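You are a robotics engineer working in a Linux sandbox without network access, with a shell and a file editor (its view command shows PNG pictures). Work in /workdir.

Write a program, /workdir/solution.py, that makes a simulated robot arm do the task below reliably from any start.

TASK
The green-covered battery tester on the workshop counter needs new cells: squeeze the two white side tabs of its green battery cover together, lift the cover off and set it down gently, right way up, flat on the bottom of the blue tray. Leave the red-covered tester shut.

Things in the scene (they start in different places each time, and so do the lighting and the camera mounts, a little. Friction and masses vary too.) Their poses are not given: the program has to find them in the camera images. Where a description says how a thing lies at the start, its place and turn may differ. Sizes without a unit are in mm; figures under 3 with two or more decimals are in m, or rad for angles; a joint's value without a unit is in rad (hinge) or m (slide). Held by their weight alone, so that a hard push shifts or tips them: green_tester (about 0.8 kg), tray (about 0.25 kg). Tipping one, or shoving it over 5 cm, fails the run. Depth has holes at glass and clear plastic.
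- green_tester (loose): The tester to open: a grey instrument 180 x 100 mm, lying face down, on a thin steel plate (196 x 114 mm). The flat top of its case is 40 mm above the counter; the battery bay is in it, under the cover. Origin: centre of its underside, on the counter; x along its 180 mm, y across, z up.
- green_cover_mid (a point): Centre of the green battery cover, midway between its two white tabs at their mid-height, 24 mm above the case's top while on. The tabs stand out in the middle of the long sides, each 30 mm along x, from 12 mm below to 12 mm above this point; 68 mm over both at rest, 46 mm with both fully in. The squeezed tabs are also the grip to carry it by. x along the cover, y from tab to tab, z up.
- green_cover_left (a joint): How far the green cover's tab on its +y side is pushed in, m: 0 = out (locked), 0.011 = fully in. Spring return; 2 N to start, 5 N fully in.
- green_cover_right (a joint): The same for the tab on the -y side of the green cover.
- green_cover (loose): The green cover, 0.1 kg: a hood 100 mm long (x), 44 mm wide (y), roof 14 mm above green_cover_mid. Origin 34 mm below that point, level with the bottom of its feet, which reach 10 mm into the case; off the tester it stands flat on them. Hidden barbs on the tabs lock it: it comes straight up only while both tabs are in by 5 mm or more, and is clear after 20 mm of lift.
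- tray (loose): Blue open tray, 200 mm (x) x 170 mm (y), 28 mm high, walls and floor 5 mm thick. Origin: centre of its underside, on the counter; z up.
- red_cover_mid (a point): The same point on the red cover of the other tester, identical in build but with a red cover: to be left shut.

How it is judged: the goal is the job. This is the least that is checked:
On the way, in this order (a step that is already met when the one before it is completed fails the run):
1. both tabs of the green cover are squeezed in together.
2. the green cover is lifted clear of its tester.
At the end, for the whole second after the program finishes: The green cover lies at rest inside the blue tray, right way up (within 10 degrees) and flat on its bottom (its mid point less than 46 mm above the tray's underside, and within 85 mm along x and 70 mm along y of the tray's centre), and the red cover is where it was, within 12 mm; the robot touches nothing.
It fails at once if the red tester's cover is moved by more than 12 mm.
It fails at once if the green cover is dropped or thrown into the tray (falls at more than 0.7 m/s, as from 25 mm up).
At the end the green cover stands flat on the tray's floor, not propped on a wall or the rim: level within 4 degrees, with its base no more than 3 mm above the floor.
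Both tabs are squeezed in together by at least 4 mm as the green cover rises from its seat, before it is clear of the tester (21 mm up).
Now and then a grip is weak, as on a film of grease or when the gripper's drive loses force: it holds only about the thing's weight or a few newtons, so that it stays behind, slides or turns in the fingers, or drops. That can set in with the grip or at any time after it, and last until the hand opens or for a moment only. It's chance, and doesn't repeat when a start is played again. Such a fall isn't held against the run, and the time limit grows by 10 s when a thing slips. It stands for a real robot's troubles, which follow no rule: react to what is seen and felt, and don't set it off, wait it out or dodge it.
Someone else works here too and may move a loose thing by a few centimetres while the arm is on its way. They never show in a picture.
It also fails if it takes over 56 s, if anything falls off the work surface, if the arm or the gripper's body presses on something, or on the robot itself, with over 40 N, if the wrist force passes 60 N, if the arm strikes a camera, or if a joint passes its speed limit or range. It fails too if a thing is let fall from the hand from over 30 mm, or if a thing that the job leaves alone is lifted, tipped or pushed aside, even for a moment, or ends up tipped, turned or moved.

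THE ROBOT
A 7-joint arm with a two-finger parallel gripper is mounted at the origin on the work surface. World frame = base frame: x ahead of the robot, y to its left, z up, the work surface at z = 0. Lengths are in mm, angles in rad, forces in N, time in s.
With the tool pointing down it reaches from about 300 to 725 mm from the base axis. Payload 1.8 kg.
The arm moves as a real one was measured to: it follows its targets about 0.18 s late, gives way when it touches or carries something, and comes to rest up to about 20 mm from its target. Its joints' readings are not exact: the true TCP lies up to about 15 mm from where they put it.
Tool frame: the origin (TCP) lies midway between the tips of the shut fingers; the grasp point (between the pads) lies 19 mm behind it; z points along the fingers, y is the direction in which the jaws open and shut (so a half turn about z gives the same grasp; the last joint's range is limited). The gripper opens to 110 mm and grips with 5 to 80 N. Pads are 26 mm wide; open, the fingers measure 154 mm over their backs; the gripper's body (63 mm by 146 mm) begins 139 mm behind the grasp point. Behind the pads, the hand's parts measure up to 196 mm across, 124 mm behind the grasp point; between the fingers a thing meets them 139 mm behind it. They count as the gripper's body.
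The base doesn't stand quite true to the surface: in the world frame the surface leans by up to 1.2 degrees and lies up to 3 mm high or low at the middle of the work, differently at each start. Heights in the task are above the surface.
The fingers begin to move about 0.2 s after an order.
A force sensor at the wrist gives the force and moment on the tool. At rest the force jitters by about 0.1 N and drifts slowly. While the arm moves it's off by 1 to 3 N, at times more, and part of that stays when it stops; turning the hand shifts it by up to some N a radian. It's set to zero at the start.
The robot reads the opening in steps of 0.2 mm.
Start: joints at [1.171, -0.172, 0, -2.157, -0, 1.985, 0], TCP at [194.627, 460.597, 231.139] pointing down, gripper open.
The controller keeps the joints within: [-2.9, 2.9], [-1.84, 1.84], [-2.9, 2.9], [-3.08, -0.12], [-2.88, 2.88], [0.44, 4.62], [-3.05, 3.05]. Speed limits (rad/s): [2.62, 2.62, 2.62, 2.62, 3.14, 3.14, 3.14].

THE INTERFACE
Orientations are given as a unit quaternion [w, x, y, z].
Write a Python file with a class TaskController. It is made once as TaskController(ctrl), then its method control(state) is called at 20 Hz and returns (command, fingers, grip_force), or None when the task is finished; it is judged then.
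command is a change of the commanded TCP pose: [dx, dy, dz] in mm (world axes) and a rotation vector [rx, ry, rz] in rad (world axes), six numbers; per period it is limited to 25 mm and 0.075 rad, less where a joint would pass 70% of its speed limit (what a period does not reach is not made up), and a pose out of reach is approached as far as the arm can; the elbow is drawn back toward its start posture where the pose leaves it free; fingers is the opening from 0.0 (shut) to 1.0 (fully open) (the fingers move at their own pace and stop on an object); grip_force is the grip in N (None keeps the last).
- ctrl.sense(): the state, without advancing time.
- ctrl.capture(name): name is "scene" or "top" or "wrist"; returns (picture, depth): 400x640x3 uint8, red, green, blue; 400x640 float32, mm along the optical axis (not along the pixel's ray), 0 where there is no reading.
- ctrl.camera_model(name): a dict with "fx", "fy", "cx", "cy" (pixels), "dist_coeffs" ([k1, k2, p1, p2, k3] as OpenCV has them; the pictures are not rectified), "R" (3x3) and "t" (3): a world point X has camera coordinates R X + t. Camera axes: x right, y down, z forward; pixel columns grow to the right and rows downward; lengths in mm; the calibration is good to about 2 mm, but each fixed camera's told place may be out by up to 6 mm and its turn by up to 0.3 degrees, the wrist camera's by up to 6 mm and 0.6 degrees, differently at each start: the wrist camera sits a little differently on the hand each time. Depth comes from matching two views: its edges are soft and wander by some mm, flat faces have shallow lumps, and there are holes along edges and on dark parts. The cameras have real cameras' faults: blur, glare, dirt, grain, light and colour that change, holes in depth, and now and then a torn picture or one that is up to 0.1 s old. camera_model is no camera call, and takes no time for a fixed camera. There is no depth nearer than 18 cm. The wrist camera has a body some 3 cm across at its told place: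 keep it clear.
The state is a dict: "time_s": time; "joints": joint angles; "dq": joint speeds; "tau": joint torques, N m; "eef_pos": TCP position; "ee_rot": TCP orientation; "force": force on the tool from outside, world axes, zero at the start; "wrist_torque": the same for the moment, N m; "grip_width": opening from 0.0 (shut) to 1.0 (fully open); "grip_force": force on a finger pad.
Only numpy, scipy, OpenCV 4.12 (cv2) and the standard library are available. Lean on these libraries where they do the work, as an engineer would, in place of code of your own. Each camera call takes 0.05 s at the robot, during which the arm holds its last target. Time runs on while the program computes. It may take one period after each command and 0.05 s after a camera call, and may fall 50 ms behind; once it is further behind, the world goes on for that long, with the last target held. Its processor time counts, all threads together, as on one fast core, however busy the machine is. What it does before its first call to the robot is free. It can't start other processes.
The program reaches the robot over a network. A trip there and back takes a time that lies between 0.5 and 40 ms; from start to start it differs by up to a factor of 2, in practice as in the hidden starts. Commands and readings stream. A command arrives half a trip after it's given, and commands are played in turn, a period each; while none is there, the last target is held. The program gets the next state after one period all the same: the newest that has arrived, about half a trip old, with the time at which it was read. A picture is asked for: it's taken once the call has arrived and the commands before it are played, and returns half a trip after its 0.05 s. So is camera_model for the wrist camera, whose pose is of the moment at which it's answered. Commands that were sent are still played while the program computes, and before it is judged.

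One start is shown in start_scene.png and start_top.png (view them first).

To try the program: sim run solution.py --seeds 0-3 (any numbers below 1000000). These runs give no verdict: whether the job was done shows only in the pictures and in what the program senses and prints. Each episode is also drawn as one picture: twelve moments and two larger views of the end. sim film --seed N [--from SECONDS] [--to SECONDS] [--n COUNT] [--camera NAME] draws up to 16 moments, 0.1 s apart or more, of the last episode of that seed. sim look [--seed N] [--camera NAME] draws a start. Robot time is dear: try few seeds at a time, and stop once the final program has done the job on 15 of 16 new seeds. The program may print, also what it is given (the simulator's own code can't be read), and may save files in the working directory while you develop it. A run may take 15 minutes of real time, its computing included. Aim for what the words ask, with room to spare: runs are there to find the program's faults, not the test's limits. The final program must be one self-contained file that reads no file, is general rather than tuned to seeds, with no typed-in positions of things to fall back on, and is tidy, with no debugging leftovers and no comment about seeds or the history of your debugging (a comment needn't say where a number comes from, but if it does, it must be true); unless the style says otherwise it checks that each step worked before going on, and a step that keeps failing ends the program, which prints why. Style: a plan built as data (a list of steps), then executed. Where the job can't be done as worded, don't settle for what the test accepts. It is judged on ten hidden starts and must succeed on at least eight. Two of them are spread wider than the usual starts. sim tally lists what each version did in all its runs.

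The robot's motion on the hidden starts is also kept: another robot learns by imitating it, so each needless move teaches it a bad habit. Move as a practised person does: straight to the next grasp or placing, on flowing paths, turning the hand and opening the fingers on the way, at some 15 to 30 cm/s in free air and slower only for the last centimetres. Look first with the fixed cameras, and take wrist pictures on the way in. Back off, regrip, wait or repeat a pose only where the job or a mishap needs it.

View /workdir/start_scene.png

View /workdir/start_top.png

```bash
cd /workdir; ls -la; sim --help; sim run --help; sim look --help; sim film --help; nproc; python3 -V
```

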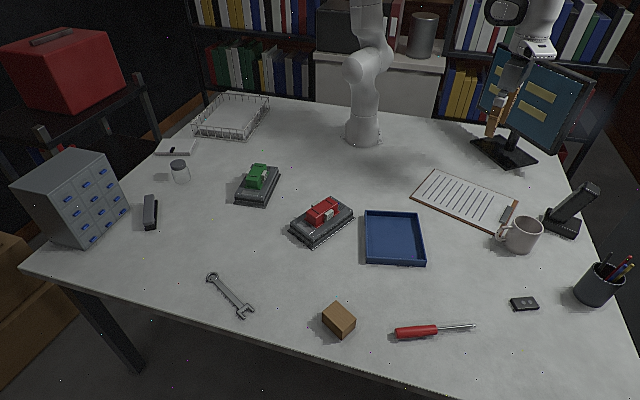

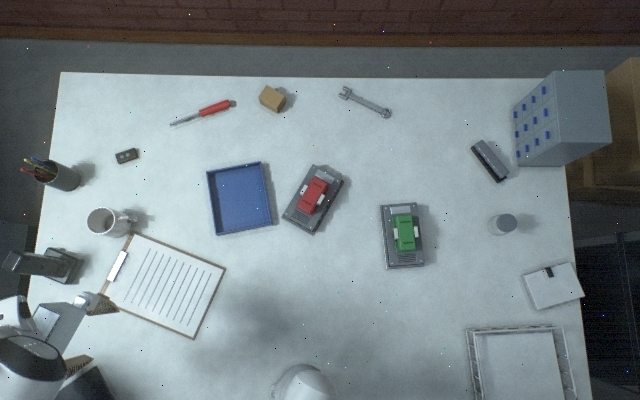

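```text
total 760
drwxr-xr-x  3 agent agent   4096 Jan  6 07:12 .
drwxr-xr-x 23 root  root    4096 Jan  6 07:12 ..
drwxr-xr-x  2 agent agent   4096 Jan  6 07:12 pics
-rw-r--r--  1 agent agent 401255 Jan  1  1970 start_scene.png
-rw-r--r--  1 agent agent 360827 Jan  1  1970 start_top.png
usage: sim [-h] {run,look,film,tally} ...

positional arguments:
  {run,look,film,tally}

options:
  -h, --help            show this help message and exit
usage: sim run [-h] [--seeds SEEDS] [--film] program

positional arguments:
  program

options:
  -h, --help     show this help message and exit
  --seeds SEEDS
  --film
usage: sim look [-h] [--seed SEED] [--camera CAMERA]

options:
  -h, --help       show this help message and exit
  --seed SEED
  --camera CAMERA
usage: sim film [-h] [--seed SEED] [--from START] [--to STOP] [--n N]
                [--camera CAMERA]

options:
  -h, --help       show this help message and exit
  --seed SEED
  --from START
  --to STOP
  --n N
  --camera CAMERA
4
Python 3.13.15
```

```bash
cd /workdir; mkdir -p data; cat > grab.py <<'E'
import pickle, numpy as np, time, os
class TaskController:
    def __init__(s, ctrl):
        s.c=ctrl
    def control(s, st):
        d={'st':st}
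        for n in ('top','scene','wrist'):
            d[n]=(s.c.capture(n), s.c.camera_model(n))
        d['top2']=(s.c.capture('top'), s.c.camera_model('top'))
        print(st, s.c.sense()['time_s'])
        for n in ('top','scene','wrist'): print(n,d[n][1])
        print(os.getcwd())
        pickle.dump(d,open('data/g_%d.pkl'%len(os.listdir('data')),'wb'))
        return None
E
sim run grab.py --seeds 0-5 | cut -c1-400 | head -90; ls data pics; python3 -c "import cv2,scipy,matplotlib"
```

```text
seed 0: ran (1.52 s)
  peaks (forces smoothed over 0.04 s; joint_speed as a share of its limit): {'wrist_N': 0.04, 'joint_speed': 0.0}
  printed:
    {'time_s': 0.0, 'joints': array([ 1.17099210e+00, -1.69384596e-01,  1.52115681e-05, -2.15745258e+00,
           -1.92886275e-07,  1.98526193e+00,  1.49302375e-05]), 'dq': array([-8.84416195e-04, -9.80214232e-05, -6.76258709e-04,  1.40197165e-04,
            9.01219904e-05,  1.47346340e-03,  4.22524029e-04]), 'tau': array([-1.55261607e-01, -2.78272435e+01, -3.24250081e-01,  2.53349908e+01,
            7.49358012e-01,  2.66845806e+00,  1.92490561e-02]), 'eef_pos': array([194.44047947, 460.16454515, 229.63810278]), 'ee_rot': array([ 7.76490262e-04,  8.33437205e-01,  5.52612393e-01, -1.16856700e-03]), 'force': array([0., 0., 0.]), 'wrist_torque': array([-0.00312758, -0.00202303, -0.00470438]), 'grip_force': 0.0, 'grip_width': 1.0} 0.225
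    top {'fx': 393.3, 'fy': 393.3, 'cx': 324.5, 'cy': 206.6, 'dist_coeffs': array([0.0516, 0.    , 0.    , 0.    , 0.    ]), 'R': array([[ 0.01085151, -0.99988957, -0.01015307],
           [-0.98067517, -0.00865833, -0.19545138],
           [ 0.19534189,  0.01207781, -0.98066083]]), 't': array([ -67.52950363,  510.2661756 , 1126.65351629])}
    scene {'fx': 343.7555555555556, 'fy': 343.7555555555556, 'cx': 319.5, 'cy': 199.5, 'dist_coeffs': array([-0.,  0.,  0.,  0.,  0.]), 'R': array([[-0.26035996,  0.96533675,  0.01837535],
           [ 0.63092439,  0.18451057, -0.75358494],
           [-0.73085368, -0.18460989, -0.65709366]]), 't': array([ 192.74582206, -255.0096917 , 1508.25673614])}
    wrist {'fx': 351.7777777777778, 'fy': 351.7777777777778, 'cx': 317.05555555555554, 'cy': 199.61111111111111, 'dist_coeffs': array([0.043, 0.   , 0.   , 0.   , 0.   ]), 'R': array([[ 9.21021487e-01, -3.89511571e-01,  3.94618266e-04],
           [-3.80142888e-01, -8.98646933e-01,  2.18917963e-01],
           [-8.49164572e-02, -2.01778159e-01, -9.75743188e-01]]), 't': array([ 13.1992473 , 460.35379903, 564.97878098])}
    /workdir
seed 1: ran (1.52 s)
  peaks (forces smoothed over 0.04 s; joint_speed as a share of its limit): {'wrist_N': 0.06, 'joint_speed': 0.0}
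  printed:
    {'time_s': 0.0, 'joints': array([ 1.17100185e+00, -1.69381891e-01, -9.07279670e-06, -2.15745897e+00,
            2.46505941e-06,  1.98528961e+00, -4.10527102e-06]), 'dq': array([-6.74366808e-04,  1.85353183e-05,  1.14932092e-03,  1.40412227e-04,
            6.94507335e-04,  5.74161012e-04,  4.45803661e-04]), 'tau': array([-4.41235286e-01, -2.72771010e+01, -6.48189470e-01,  2.54835096e+01,
            7.65031983e-01,  2.73488887e+00,  1.79698189e-02]), 'eef_pos': array([194.44850587, 460.16834797, 229.63614692]), 'ee_rot': array([ 7.68617768e-04,  8.33436173e-01,  5.52613973e-01, -1.16263991e-03]), 'force': array([0., 0., 0.]), 'wrist_torque': array([ 0.00464233, -0.01062143,  0.00314246]), 'grip_force': 0.0, 'grip_width': 1.0} 0.225
    top {'fx': 393.3, 'fy': 393.3, 'cx': 324.5, 'cy': 206.6, 'dist_coeffs': array([0.0516, 0.    , 0.    , 0.    , 0.    ]), 'R': array([[-0.125062  , -0.99214755,  0.00165266],
           [-0.97469596,  0.12255079, -0.18694675],
           [ 0.18527622, -0.02499078, -0.98236866]]), 't': array([  -5.50262702,  518.94144415, 1109.19285802])}
    scene {'fx': 343.7555555555556, 'fy': 343.7555555555556, 'cx': 319.5, 'cy': 199.5, 'dist_coeffs': array([-0.,  0.,  0.,  0.,  0.]), 'R': array([[-0.28018716,  0.95987768, -0.01140143],
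           [ 0.63969047,  0.17784281, -0.7477754 ],
           [-0.71574525, -0.21681045, -0.66385387]]), 't': array([ 212.92002052, -286.89346826, 1490.8587556 ])}
    wrist {'fx': 351.7777777777778, 'fy': 351.7777777777778, 'cx': 317.05555555555554, 'cy': 199.61111111111111, 'dist_coeffs': array([0.043, 0.   , 0.   , 0.   , 0.   ]), 'R': array([[ 9.21017307e-01, -3.89521458e-01,  3.92775232e-04],
           [-3.80153137e-01, -8.98645326e-01,  2.18906762e-01],
           [-8.49159153e-02, -2.01766231e-01, -9.75745702e-01]]), 't': array([ 13.20159051, 460.35984694, 564.97745195])}
    /workdir
seed 2: ran (1.52 s)
  peaks (forces smoothed over 0.04 s; joint_speed as a share of its limit): {'wrist_N': 0.08, 'joint_speed': 0.0}
  printed:
    {'time_s': 0.0, 'joints': array([ 1.17101465e+00, -1.69374622e-01,  7.76863871e-06, -2.15745414e+00,
           -7.96337217e-06,  1.98529395e+00,  2.32036808e-06]), 'dq': array([ 4.56253427e-04,  1.96384301e-04,  3.69959694e-04, -1.07821366e-03,
            7.11421497e-05,  2.74274126e-04,  4.92152382e-04]), 'tau': array([-8.45896319e-02, -2.79425289e+01, -2.71825280e-01,  2.53073940e+01,
            7.60527517e-01,  2.65779136e+00, -1.34570532e-02]), 'eef_pos': array([194.4390715 , 460.17541298, 229.63517301]), 'ee_rot': array([ 7.73268969e-04,  8.33428662e-01,  5.52625303e-01, -1.15840967e-03]), 'force': array([0., 0., 0.]), 'wrist_torque': array([ 0.00116915,  0.00609955, -0.00332204]), 'grip_force': 0.0, 'grip_width': 1.0} 0.2167
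    top {'fx': 393.3, 'fy': 393.3, 'cx': 324.5, 'cy': 206.6, 'dist_coeffs': array([0.0516, 0.    , 0.    , 0.    , 0.    ]), 'R': array([[ 0.00242332, -0.999002  , -0.04459973],
           [-0.97985977,  0.00653322, -0.19957995],
           [ 0.19967215,  0.04418513, -0.97886603]]), 't': array([ -35.54456336,  504.74324963, 1106.95072295])}
    scene {'fx': 343.7555555555556, 'fy': 343.7555555555556, 'cx': 319.5, 'cy': 199.5, 'dist_coeffs': array([-0.,  0.,  0.,  0.,  0.]), 'R': array([[-0.28806845,  0.95720496,  0.02784295],
           [ 0.63016787,  0.21137986, -0.74713253],
           [-0.7210444 , -0.19767958, -0.66409168]]), 't': array([ 190.96520853, -252.35849148, 1482.31694356])}
    wrist {'fx': 351.7777777777778, 'fy': 351.7777777777778, 'cx': 317.05555555555554, 'cy': 199.61111111111111, 'dist_coeffs': array([0.043, 0.   , 0.   , 0.   , 0.   ]), 'R': array([[ 9.21021363e-01, -3.89511864e-01,  3.94605123e-04],
           [-3.80142943e-01, -8.98646270e-01,  2.18920591e-01],
           [-8.49175572e-02, -2.01780548e-01, -9.75742599e-01]]), 't': array([ 13.21301399, 460.35643758, 564.9717001 ])}
    /workdir
seed 3: ran (1.52 s)
  peaks (forces smoothed over 0.04 s; joint_speed as a share of its limit): {'wrist_N': 0.06, 'joint_speed': 0.0}
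  printed:
    {'time_s': 0.0, 'joints': array([ 1.17100777e+00, -1.69374843e-01, -5.50273131e-05, -2.15745250e+00,
            1.55495718e-05,  1.98527905e+00,  5.35794377e-06]), 'dq': array([-2.03032431e-05,  3.19314886e-04, -6.11897266e-04, -6.88382028e-04,
           -1.74123605e-04, -8.51143631e-04, -2.34315508e-05]), 'tau': array([ 4.44932187e-01, -2.78941577e+01,  3.25632126e-01,  2.52853684e+01,
            7.91210394e-01,  2.67724724e+00,  2.39411281e-02]), 'eef_pos': array([194.46183515, 460.16094129, 229.63475778]), 'ee_rot': array([ 7.63461145e-04,  8.33451117e-01,  5.52591419e-01, -1.17273913e-03]), 'force': array([0., 0., 0.]), 'wrist_torque': array([-0.00308967, -0.0042952 , -0.00656811]), 'grip_force': 0.0, 'grip_width': 1.0} 0.2167
    top {'fx': 393.3, 'fy': 393.3, 'cx': 324.5, 'cy': 206.6, 'dist_coeffs': array([0.0516, 0.    , 0.    , 0.    , 0.    ]), 'R': array([[ 0.01402505, -0.99983299, -0.0117169 ],
           [-0.9845659 , -0.01176457, -0.17461841],
           [ 0.17445141,  0.01398509, -0.98456646]]), 't': array([ -72.87166263,  489.01863732, 1142.75164215])}
    scene {'fx': 343.7555555555556, 'fy': 343.7555555555556, 'cx': 319.5, 'cy': 199.5, 'dist_coeffs': array([-0.,  0.,  0.,  0.,  0.]), 'R': array([[-0.29593667,  0.95519569, -0.00476322],
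           [ 0.63370328,  0.19259651, -0.74921742],
           [-0.71473187, -0.22473937, -0.66230701]]), 't': array([ 221.81957829, -249.50878449, 1487.73219148])}
    wrist {'fx': 351.7777777777778, 'fy': 351.7777777777778, 'cx': 317.05555555555554, 'cy': 199.61111111111111, 'dist_coeffs': array([0.043, 0.   , 0.   , 0.   , 0.   ]), 'R': array([[ 9.21001971e-01, -3.89557725e-01,  3.85561014e-04],
           [-3.80185809e-01, -8.98627980e-01,  2.18921230e-01],
           [-8.49359804e-02, -2.01773469e-01, -9.75742459e-01]]), 't': array([ 13.20686829, 460.35361326, 564.9796934 ])}
    /workdir
seed 4: ran (1.52 s)
  peaks (forces smoothed over 0.04 s; joint_speed as a share of its limit): {'wrist_N': 0.04, 'joint_speed': 0.0}
  printed:
    {'time_s': 0.0, 'joints': array([ 1.17100394e+00, -1.69381049e-01,  5.26371919e-06, -2.15744316e+00,
            4.58501162e-06,  1.98528358e+00, -1.54455684e-05]), 'dq': array([-1.54682540e-04, -2.35005715e-04, -4.56379027e-04,  9.74353033e-05,
            3.42262740e-04, -2.47276532e-04,  1.91844108e-04]), 'tau': array([-2.90382692e-01, -2.73208108e+01, -5.21323583e-01,  2.54568983e+01,
            7.40961279e-01,  2.76617388e+00, -2.17718236e-02]), 'eef_pos': array([194.44250514, 460.17586939, 229.64265794]), 'ee_rot': array([ 7.66347834e-04,  8.33428800e-01,  5.52625104e-01, -1.15877827e-03]), 'force': array([0., 0., 0.]), 'wrist_torque': array([ 0.01219971, -0.00876234,  0.0131011 ]), 'grip_force': 0.0, 'grip_width': 1.0} 0.2167
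    top {'fx': 393.3, 'fy': 393.3, 'cx': 324.5, 'cy': 206.6, 'dist_coeffs': array([0.0516, 0.    , 0.    , 0.    , 0.    ]), 'R': array([[-2.79322351e-02, -9.99609644e-01, -5.91023892e-04],
           [-9.82616983e-01,  2.75659530e-02, -1.83586447e-01],
           [ 1.83531075e-01, -4.54722968e-03, -9.83003391e-01]]), 't': array([ -56.89550374,  528.54925398, 1133.98931938])}
    scene {'fx': 343.7555555555556, 'fy': 343.7555555555556, 'cx': 319.5, 'cy': 199.5, 'dist_coeffs': array([-0.,  0.,  0.,  0.,  0.]), 'R': array([[-0.2810134 ,  0.95957264,  0.01586864],
           [ 0.58300224,  0.18382134, -0.79140262],
           [-0.7623253 , -0.21314329, -0.61108926]]), 't': array([ 203.16042039, -198.113725  , 1527.3651087 ])}
    wrist {'fx': 351.7777777777778, 'fy': 351.7777777777778, 'cx': 317.05555555555554, 'cy': 199.61111111111111, 'dist_coeffs': array([0.043, 0.   , 0.   , 0.   , 0.   ]), 'R': array([[ 9.21021491e-01, -3.89511563e-01,  3.94632168e-04],
           [-3.80143832e-01, -8.98649192e-01,  2.18907049e-01],
           [-8.49121910e-02, -2.01768114e-01, -9.75745637e-01]]), 't': array([ 13.19754569, 460.35874339, 564.97781891])}
    /workdir
seed 5: ran (1.52 s)
  peaks (forces smoothed over 0.04 s; joint_speed as a share of its limit): {'wrist_N': 0.05, 'joint_speed': 0.0}
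  printed:
    {'time_s': 0.0, 'joints': array([ 1.17100635e+00, -1.69385622e-01,  2.92593183e-06, -2.15747169e+00,
            6.44174109e-06,  1.98526873e+00, -1.82068453e-05]), 'dq': array([-0.0004019 , -0.0007497 ,  0.00021241, -0.00023346,  0.00065891,
data:
g_0.pkl
g_1.pkl
g_2.pkl
g_3.pkl
g_4.pkl
g_5.pkl

pics:
Traceback (most recent call last):
  File "<string>", line 1, in <module>
    import cv2,scipy,matplotlib
ModuleNotFoundError: No module named 'matplotlib'
```

```bash
cd /workdir; cat > v.py <<'E'
import pickle,numpy as np,cv2
D=[pickle.load(open(f'data/g_{i}.pkl','rb')) for i in range(6)]
def mos(L,n): return np.vstack([np.hstack(L[i:i+n]) for i in range(0,len(L),n)])
cv2.imwrite('a.png',mos([d['top'][0][0][...,::-1] for d in D],3))
cv2.imwrite('b.png',mos([d['scene'][0][0][...,::-1] for d in D[:4]]+[d['wrist'][0][0][...,::-1] for d in D[:2]],3))
from scipy.spatial.transform import Rotation as Ro
for d in D[:2]:
    st=d['st'];m=d['wrist'][1];Rt=Ro.from_quat(np.roll(st['ee_rot'],-1)).as_matrix()
    print(Rt.T@(-m['R'].T@m['t']-st['eef_pos']), Rt.T@m['R'].T, Rt)
for d in D:
    for n in('top','scene'): m=d[n][1]; print(n,-m['R'].T@m['t'])
E
python3 v.py; ls pics
```

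View /workdir/a.png

View /workdir/b.png

```text
[  72.69449911  -13.20355518 -221.04853053] [[-3.29536722e-04 -9.76348625e-01 -2.16201884e-01]
 [ 9.99999872e-01 -4.05000478e-04  3.04738232e-04]
 [-3.85092620e-04 -2.16201756e-01  9.76348633e-01]] [[ 3.89207865e-01  9.21149325e-01 -1.07624765e-03]
 [ 9.21145742e-01 -3.89209353e-01 -2.56926204e-03]
 [-2.78555964e-03  8.59605361e-06 -9.99996120e-01]]
[  72.69676028  -13.19906246 -221.05606759] [[-2.98272181e-04 -9.76353649e-01 -2.16179238e-01]
 [ 9.99999879e-01 -3.75745278e-04  3.17274358e-04]
 [-3.91000305e-04 -2.16179117e-01  9.76353643e-01]] [[ 3.89236356e-01  9.21137271e-01 -1.08965815e-03]
 [ 9.21133642e-01 -3.89237881e-01 -2.58584096e-03]
 [-2.80605072e-03  2.78253328e-06 -9.99996063e-01]]
top [ 273.63650873  -87.71744982 1182.70781563]
scene [1282.85559656  163.57444188  790.53207437]
top [ 281.05553697  -76.71149688 1203.91157523]
scene [1313.3901214   139.42647327  795.35270444]
top [ 299.6149001   -41.33650705 1186.65980907]
scene [1310.25554642  169.87851859  777.60807508]
top [ 283.13846947  -83.08788476 1209.65277373]
scene [1287.08868696  170.5254153   799.45570674]
top [ 309.64997564  -66.28674828 1211.71619956]
scene [1336.94060577  167.01797103  773.34480908]
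top [ 284.32852915  -83.72729143 1213.26330079]
scene [1325.58549515  154.34353541  789.44435417]
```

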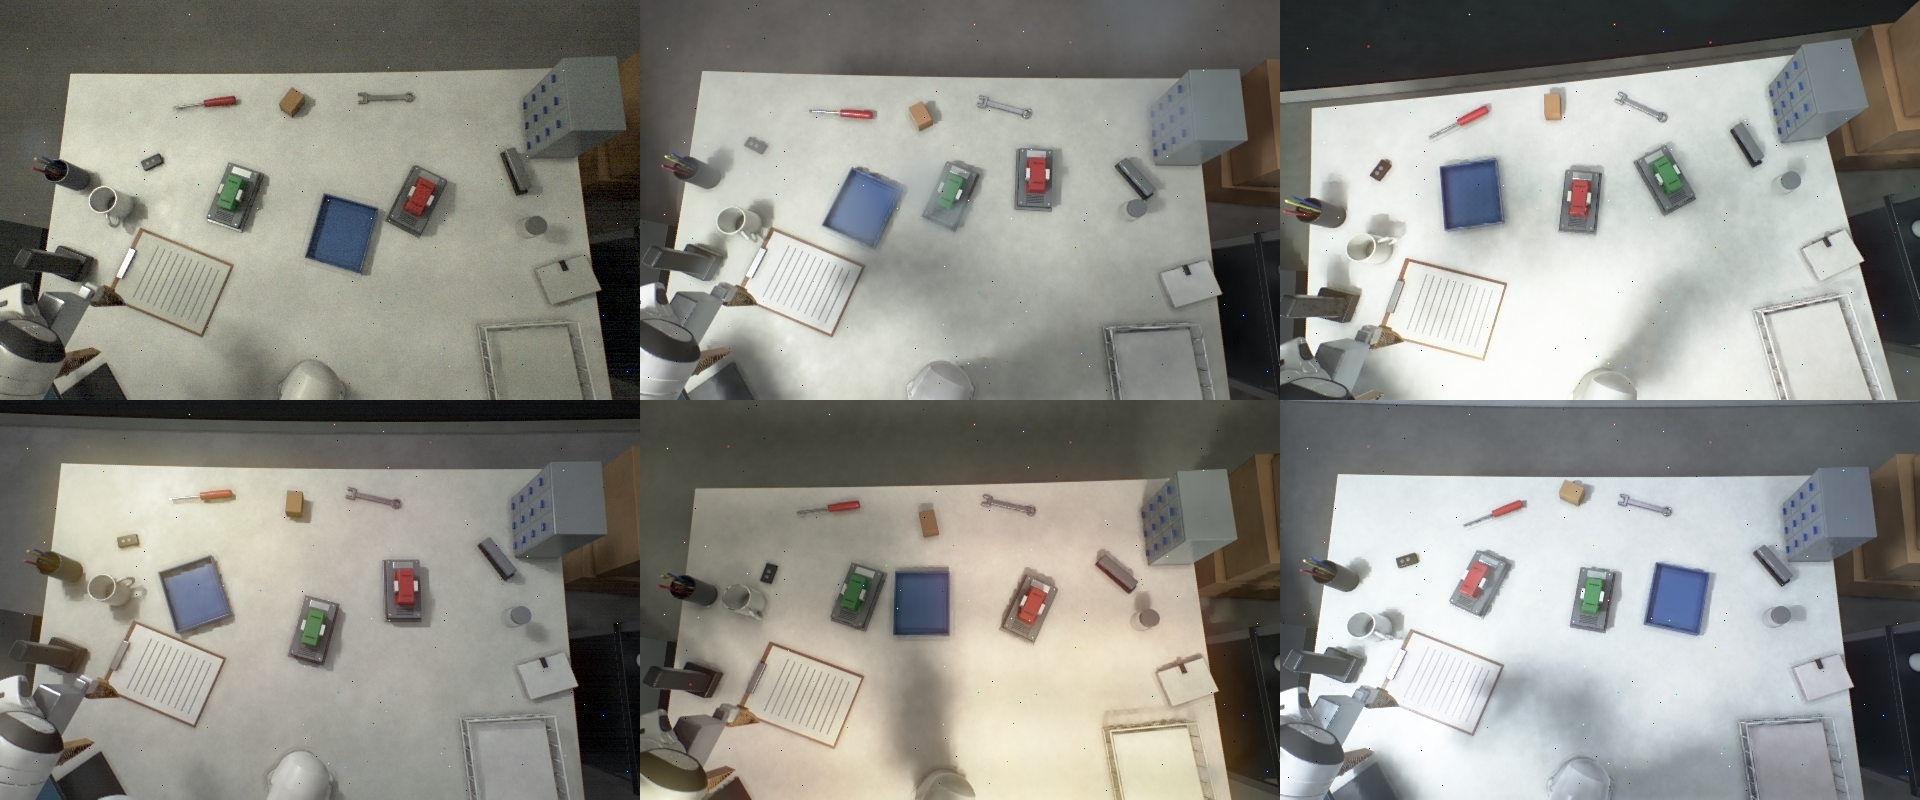

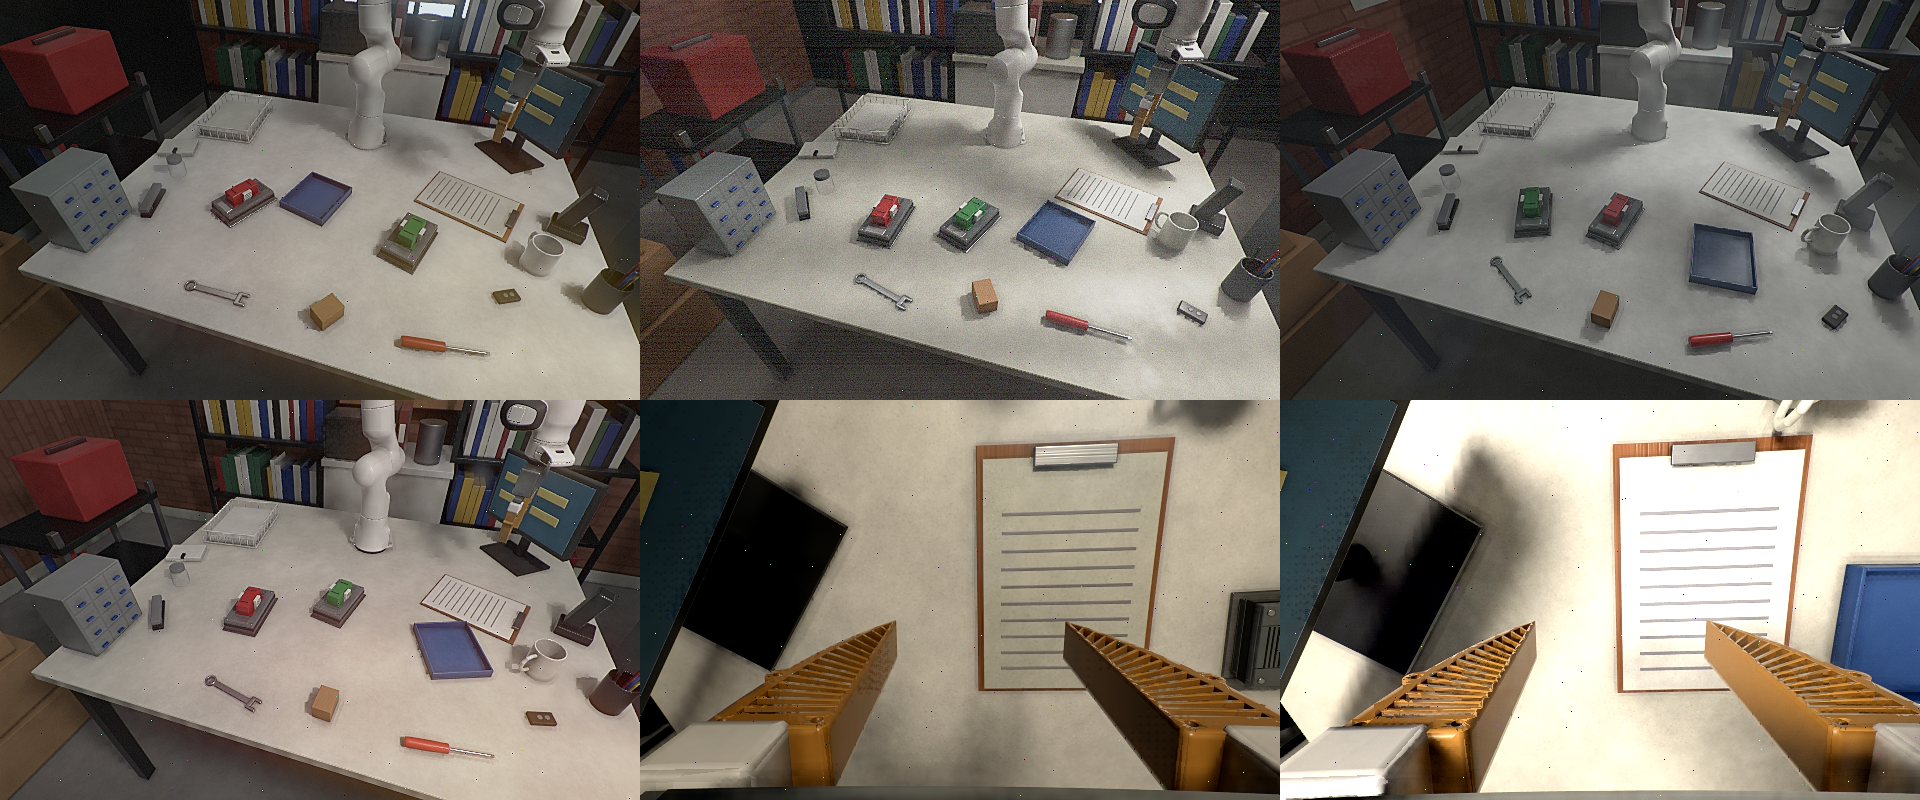

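```bash
cd /workdir; cat > v2.py <<'E'
import pickle,numpy as np,cv2
D=[pickle.load(open(f'data/g_{i}.pkl','rb')) for i in range(6)]
def mos(L,n): return np.vstack([np.hstack(L[i:i+n]) for i in range(0,len(L),n)])
def cloud(dep,m):
    K=np.array([[m['fx'],0,m['cx']],[0,m['fy'],m['cy']],[0,0,1]])
    u,v=np.meshgrid(np.arange(640.),np.arange(400.))
    n=cv2.undistortPoints(np.stack([u,v],-1).reshape(-1,1,2),K,m['dist_coeffs']).reshape(400,640,2)
    P=np.dstack([n,np.ones((400,640))])*dep[...,None]
    return (P-m['t'])@m['R']
def col(z,lo,hi,ok):
    c=cv2.applyColorMap(np.clip((z-lo)/(hi-lo)*255,0,255).astype(np.uint8),cv2.COLORMAP_TURBO);c[~ok]=0;return c
if __name__=='__main__':
  L=[]
  for d in D[:3]:
    (im,dep),m=d['top'];P=cloud(dep,m)
    L+=[cv2.resize(x[120:290,150:490],None,fx=2.8,fy=2.8,interpolation=cv2.INTER_NEAREST) for x in (im[...,::-1],col(P[...,2],-20,90,dep>0))]
  cv2.imwrite('a.png',mos(L,2))
  L=[]
  for d in D[:2]:
    (im,dep),m=d['wrist'];P=cloud(dep,m)
    L+=[im[...,::-1],col(P[...,2],-20,30,dep>0),col(dep,150,280,dep>0)]
  cv2.imwrite('b.png',mos(L,3))
E
python3 v2.py
```

View /workdir/a.png

View /workdir/b.png

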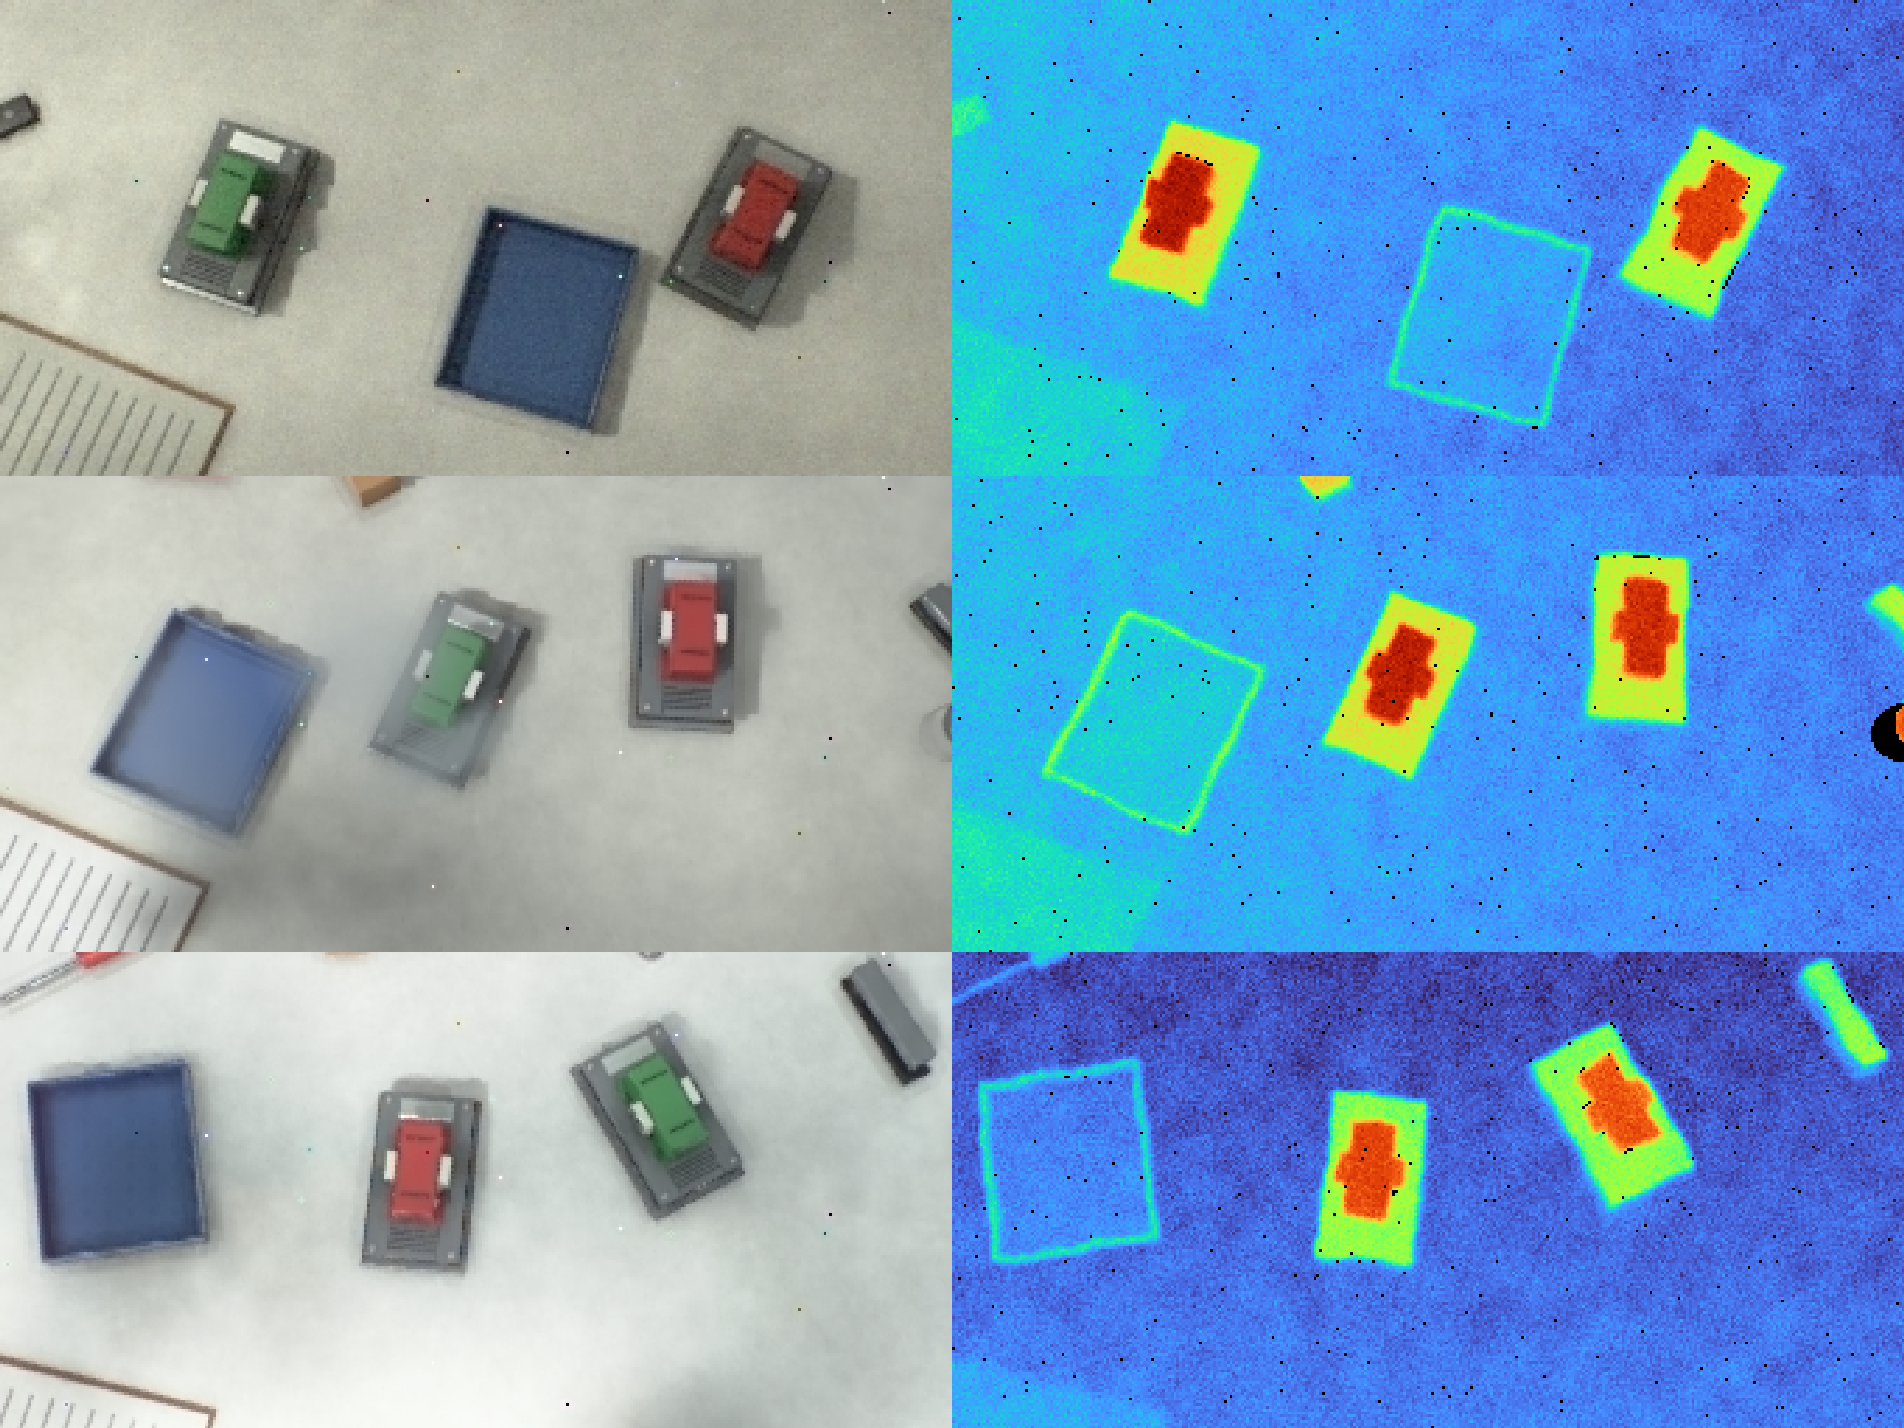

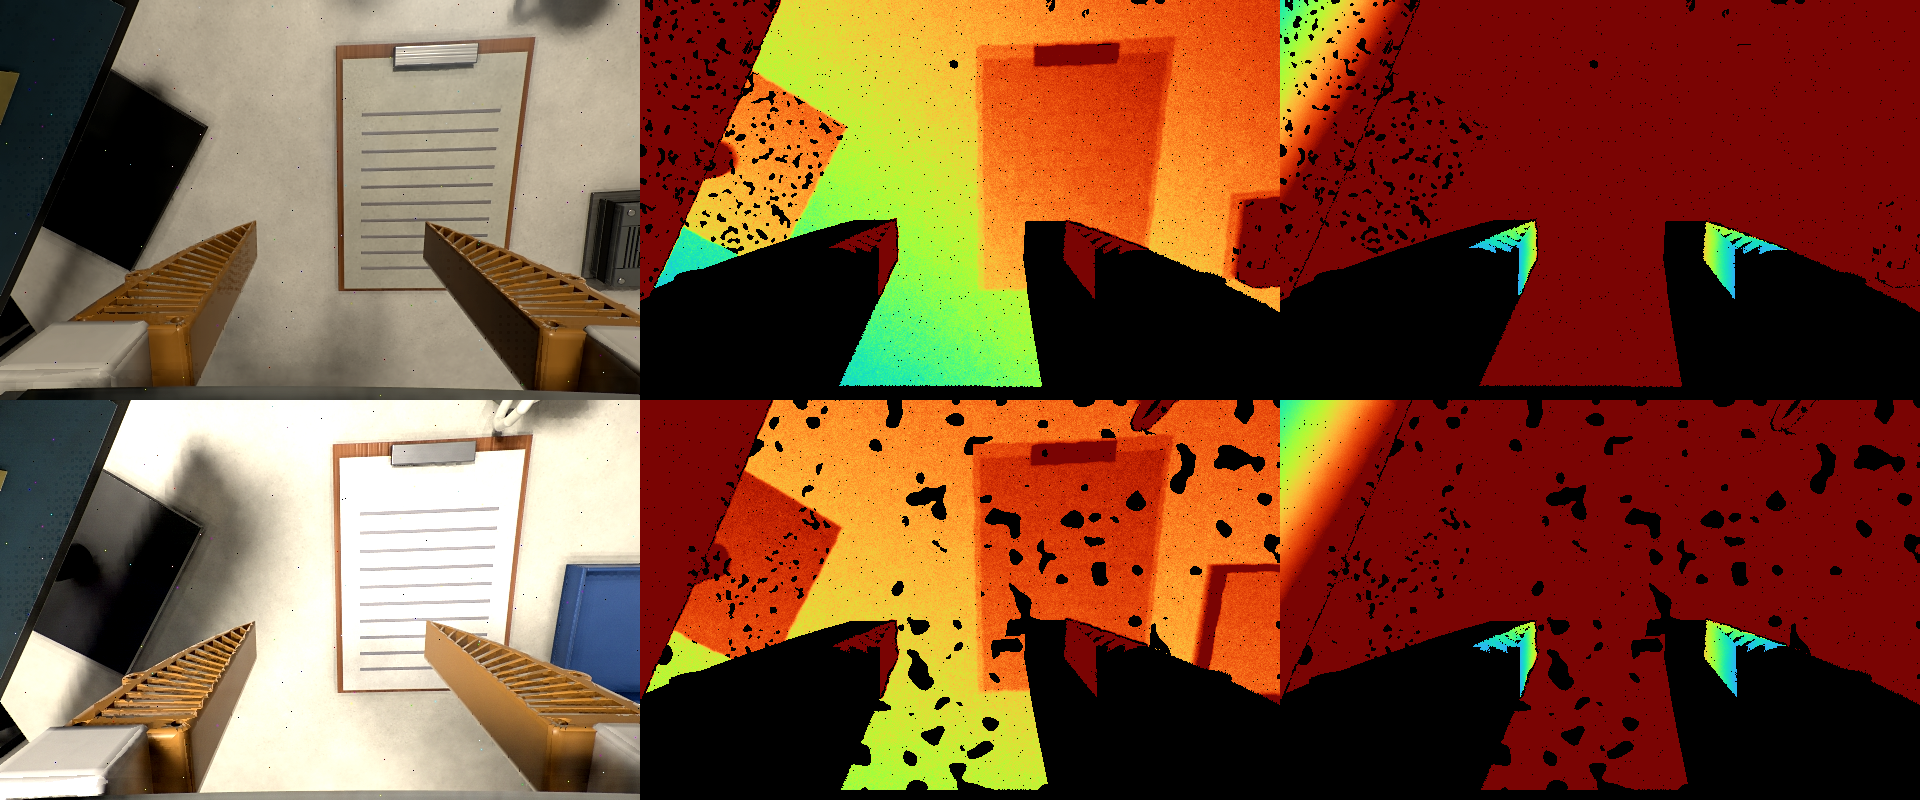

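```bash
cd /workdir; cat > v3.py <<'E'
from v2 import *
from scipy.spatial.transform import Rotation as Ro
L=[];M=[]
for d in D:
    (im,dep),m=d['wrist'];P=cloud(dep,m);st=d['st']
    Rt=Ro.from_quat(np.roll(st['ee_rot'],-1)).as_matrix()
    T=(P-st['eef_pos'])@Rt
    im=im[...,::-1].copy()
    K=np.array([[m['fx'],0,m['cx']],[0,m['fy'],m['cy']],[0,0,1]])
    X=np.array([[x,y,0] for x in(-13,13) for y in(-55,55)])@Rt.T+st['eef_pos']
    uv=cv2.projectPoints(X,cv2.Rodrigues(m['R'])[0],m['t'],K,m['dist_coeffs'])[0][:,0]
    c=cv2.resize(im[200:300,220:470],None,fx=3,fy=3,interpolation=cv2.INTER_CUBIC)
    for p in uv: cv2.circle(c,(int((p[0]-220+.5)*3),int((p[1]-200+.5)*3)),2,(255,0,0),-1)
    L.append(c)
    ok=(dep>0)&(abs(T[...,0])<30)&(abs(T[...,1])<90)&(T[...,2]<15)
    Q=T[ok]; v=np.zeros((300,1100,3),np.uint8)
    for q in Q:
        v[int(np.clip(230+q[2]*4,0,299)),int(360+q[1]*4)]=255
        v[int(np.clip(230+q[2]*4,0,299)),int((820 if q[1]<0 else 990)+q[0]*4)%1100]=255
    v[230]=(0,0,255)
    for x in(360-220,360+220,820-52,820+52,990-52,990+52): v[:,x]=(0,0,255)
    M.append(v)
cv2.imwrite('a.png',np.hstack([np.vstack(L),np.vstack(M)]))
E
python3 v3.py
```

View /workdir/a.png

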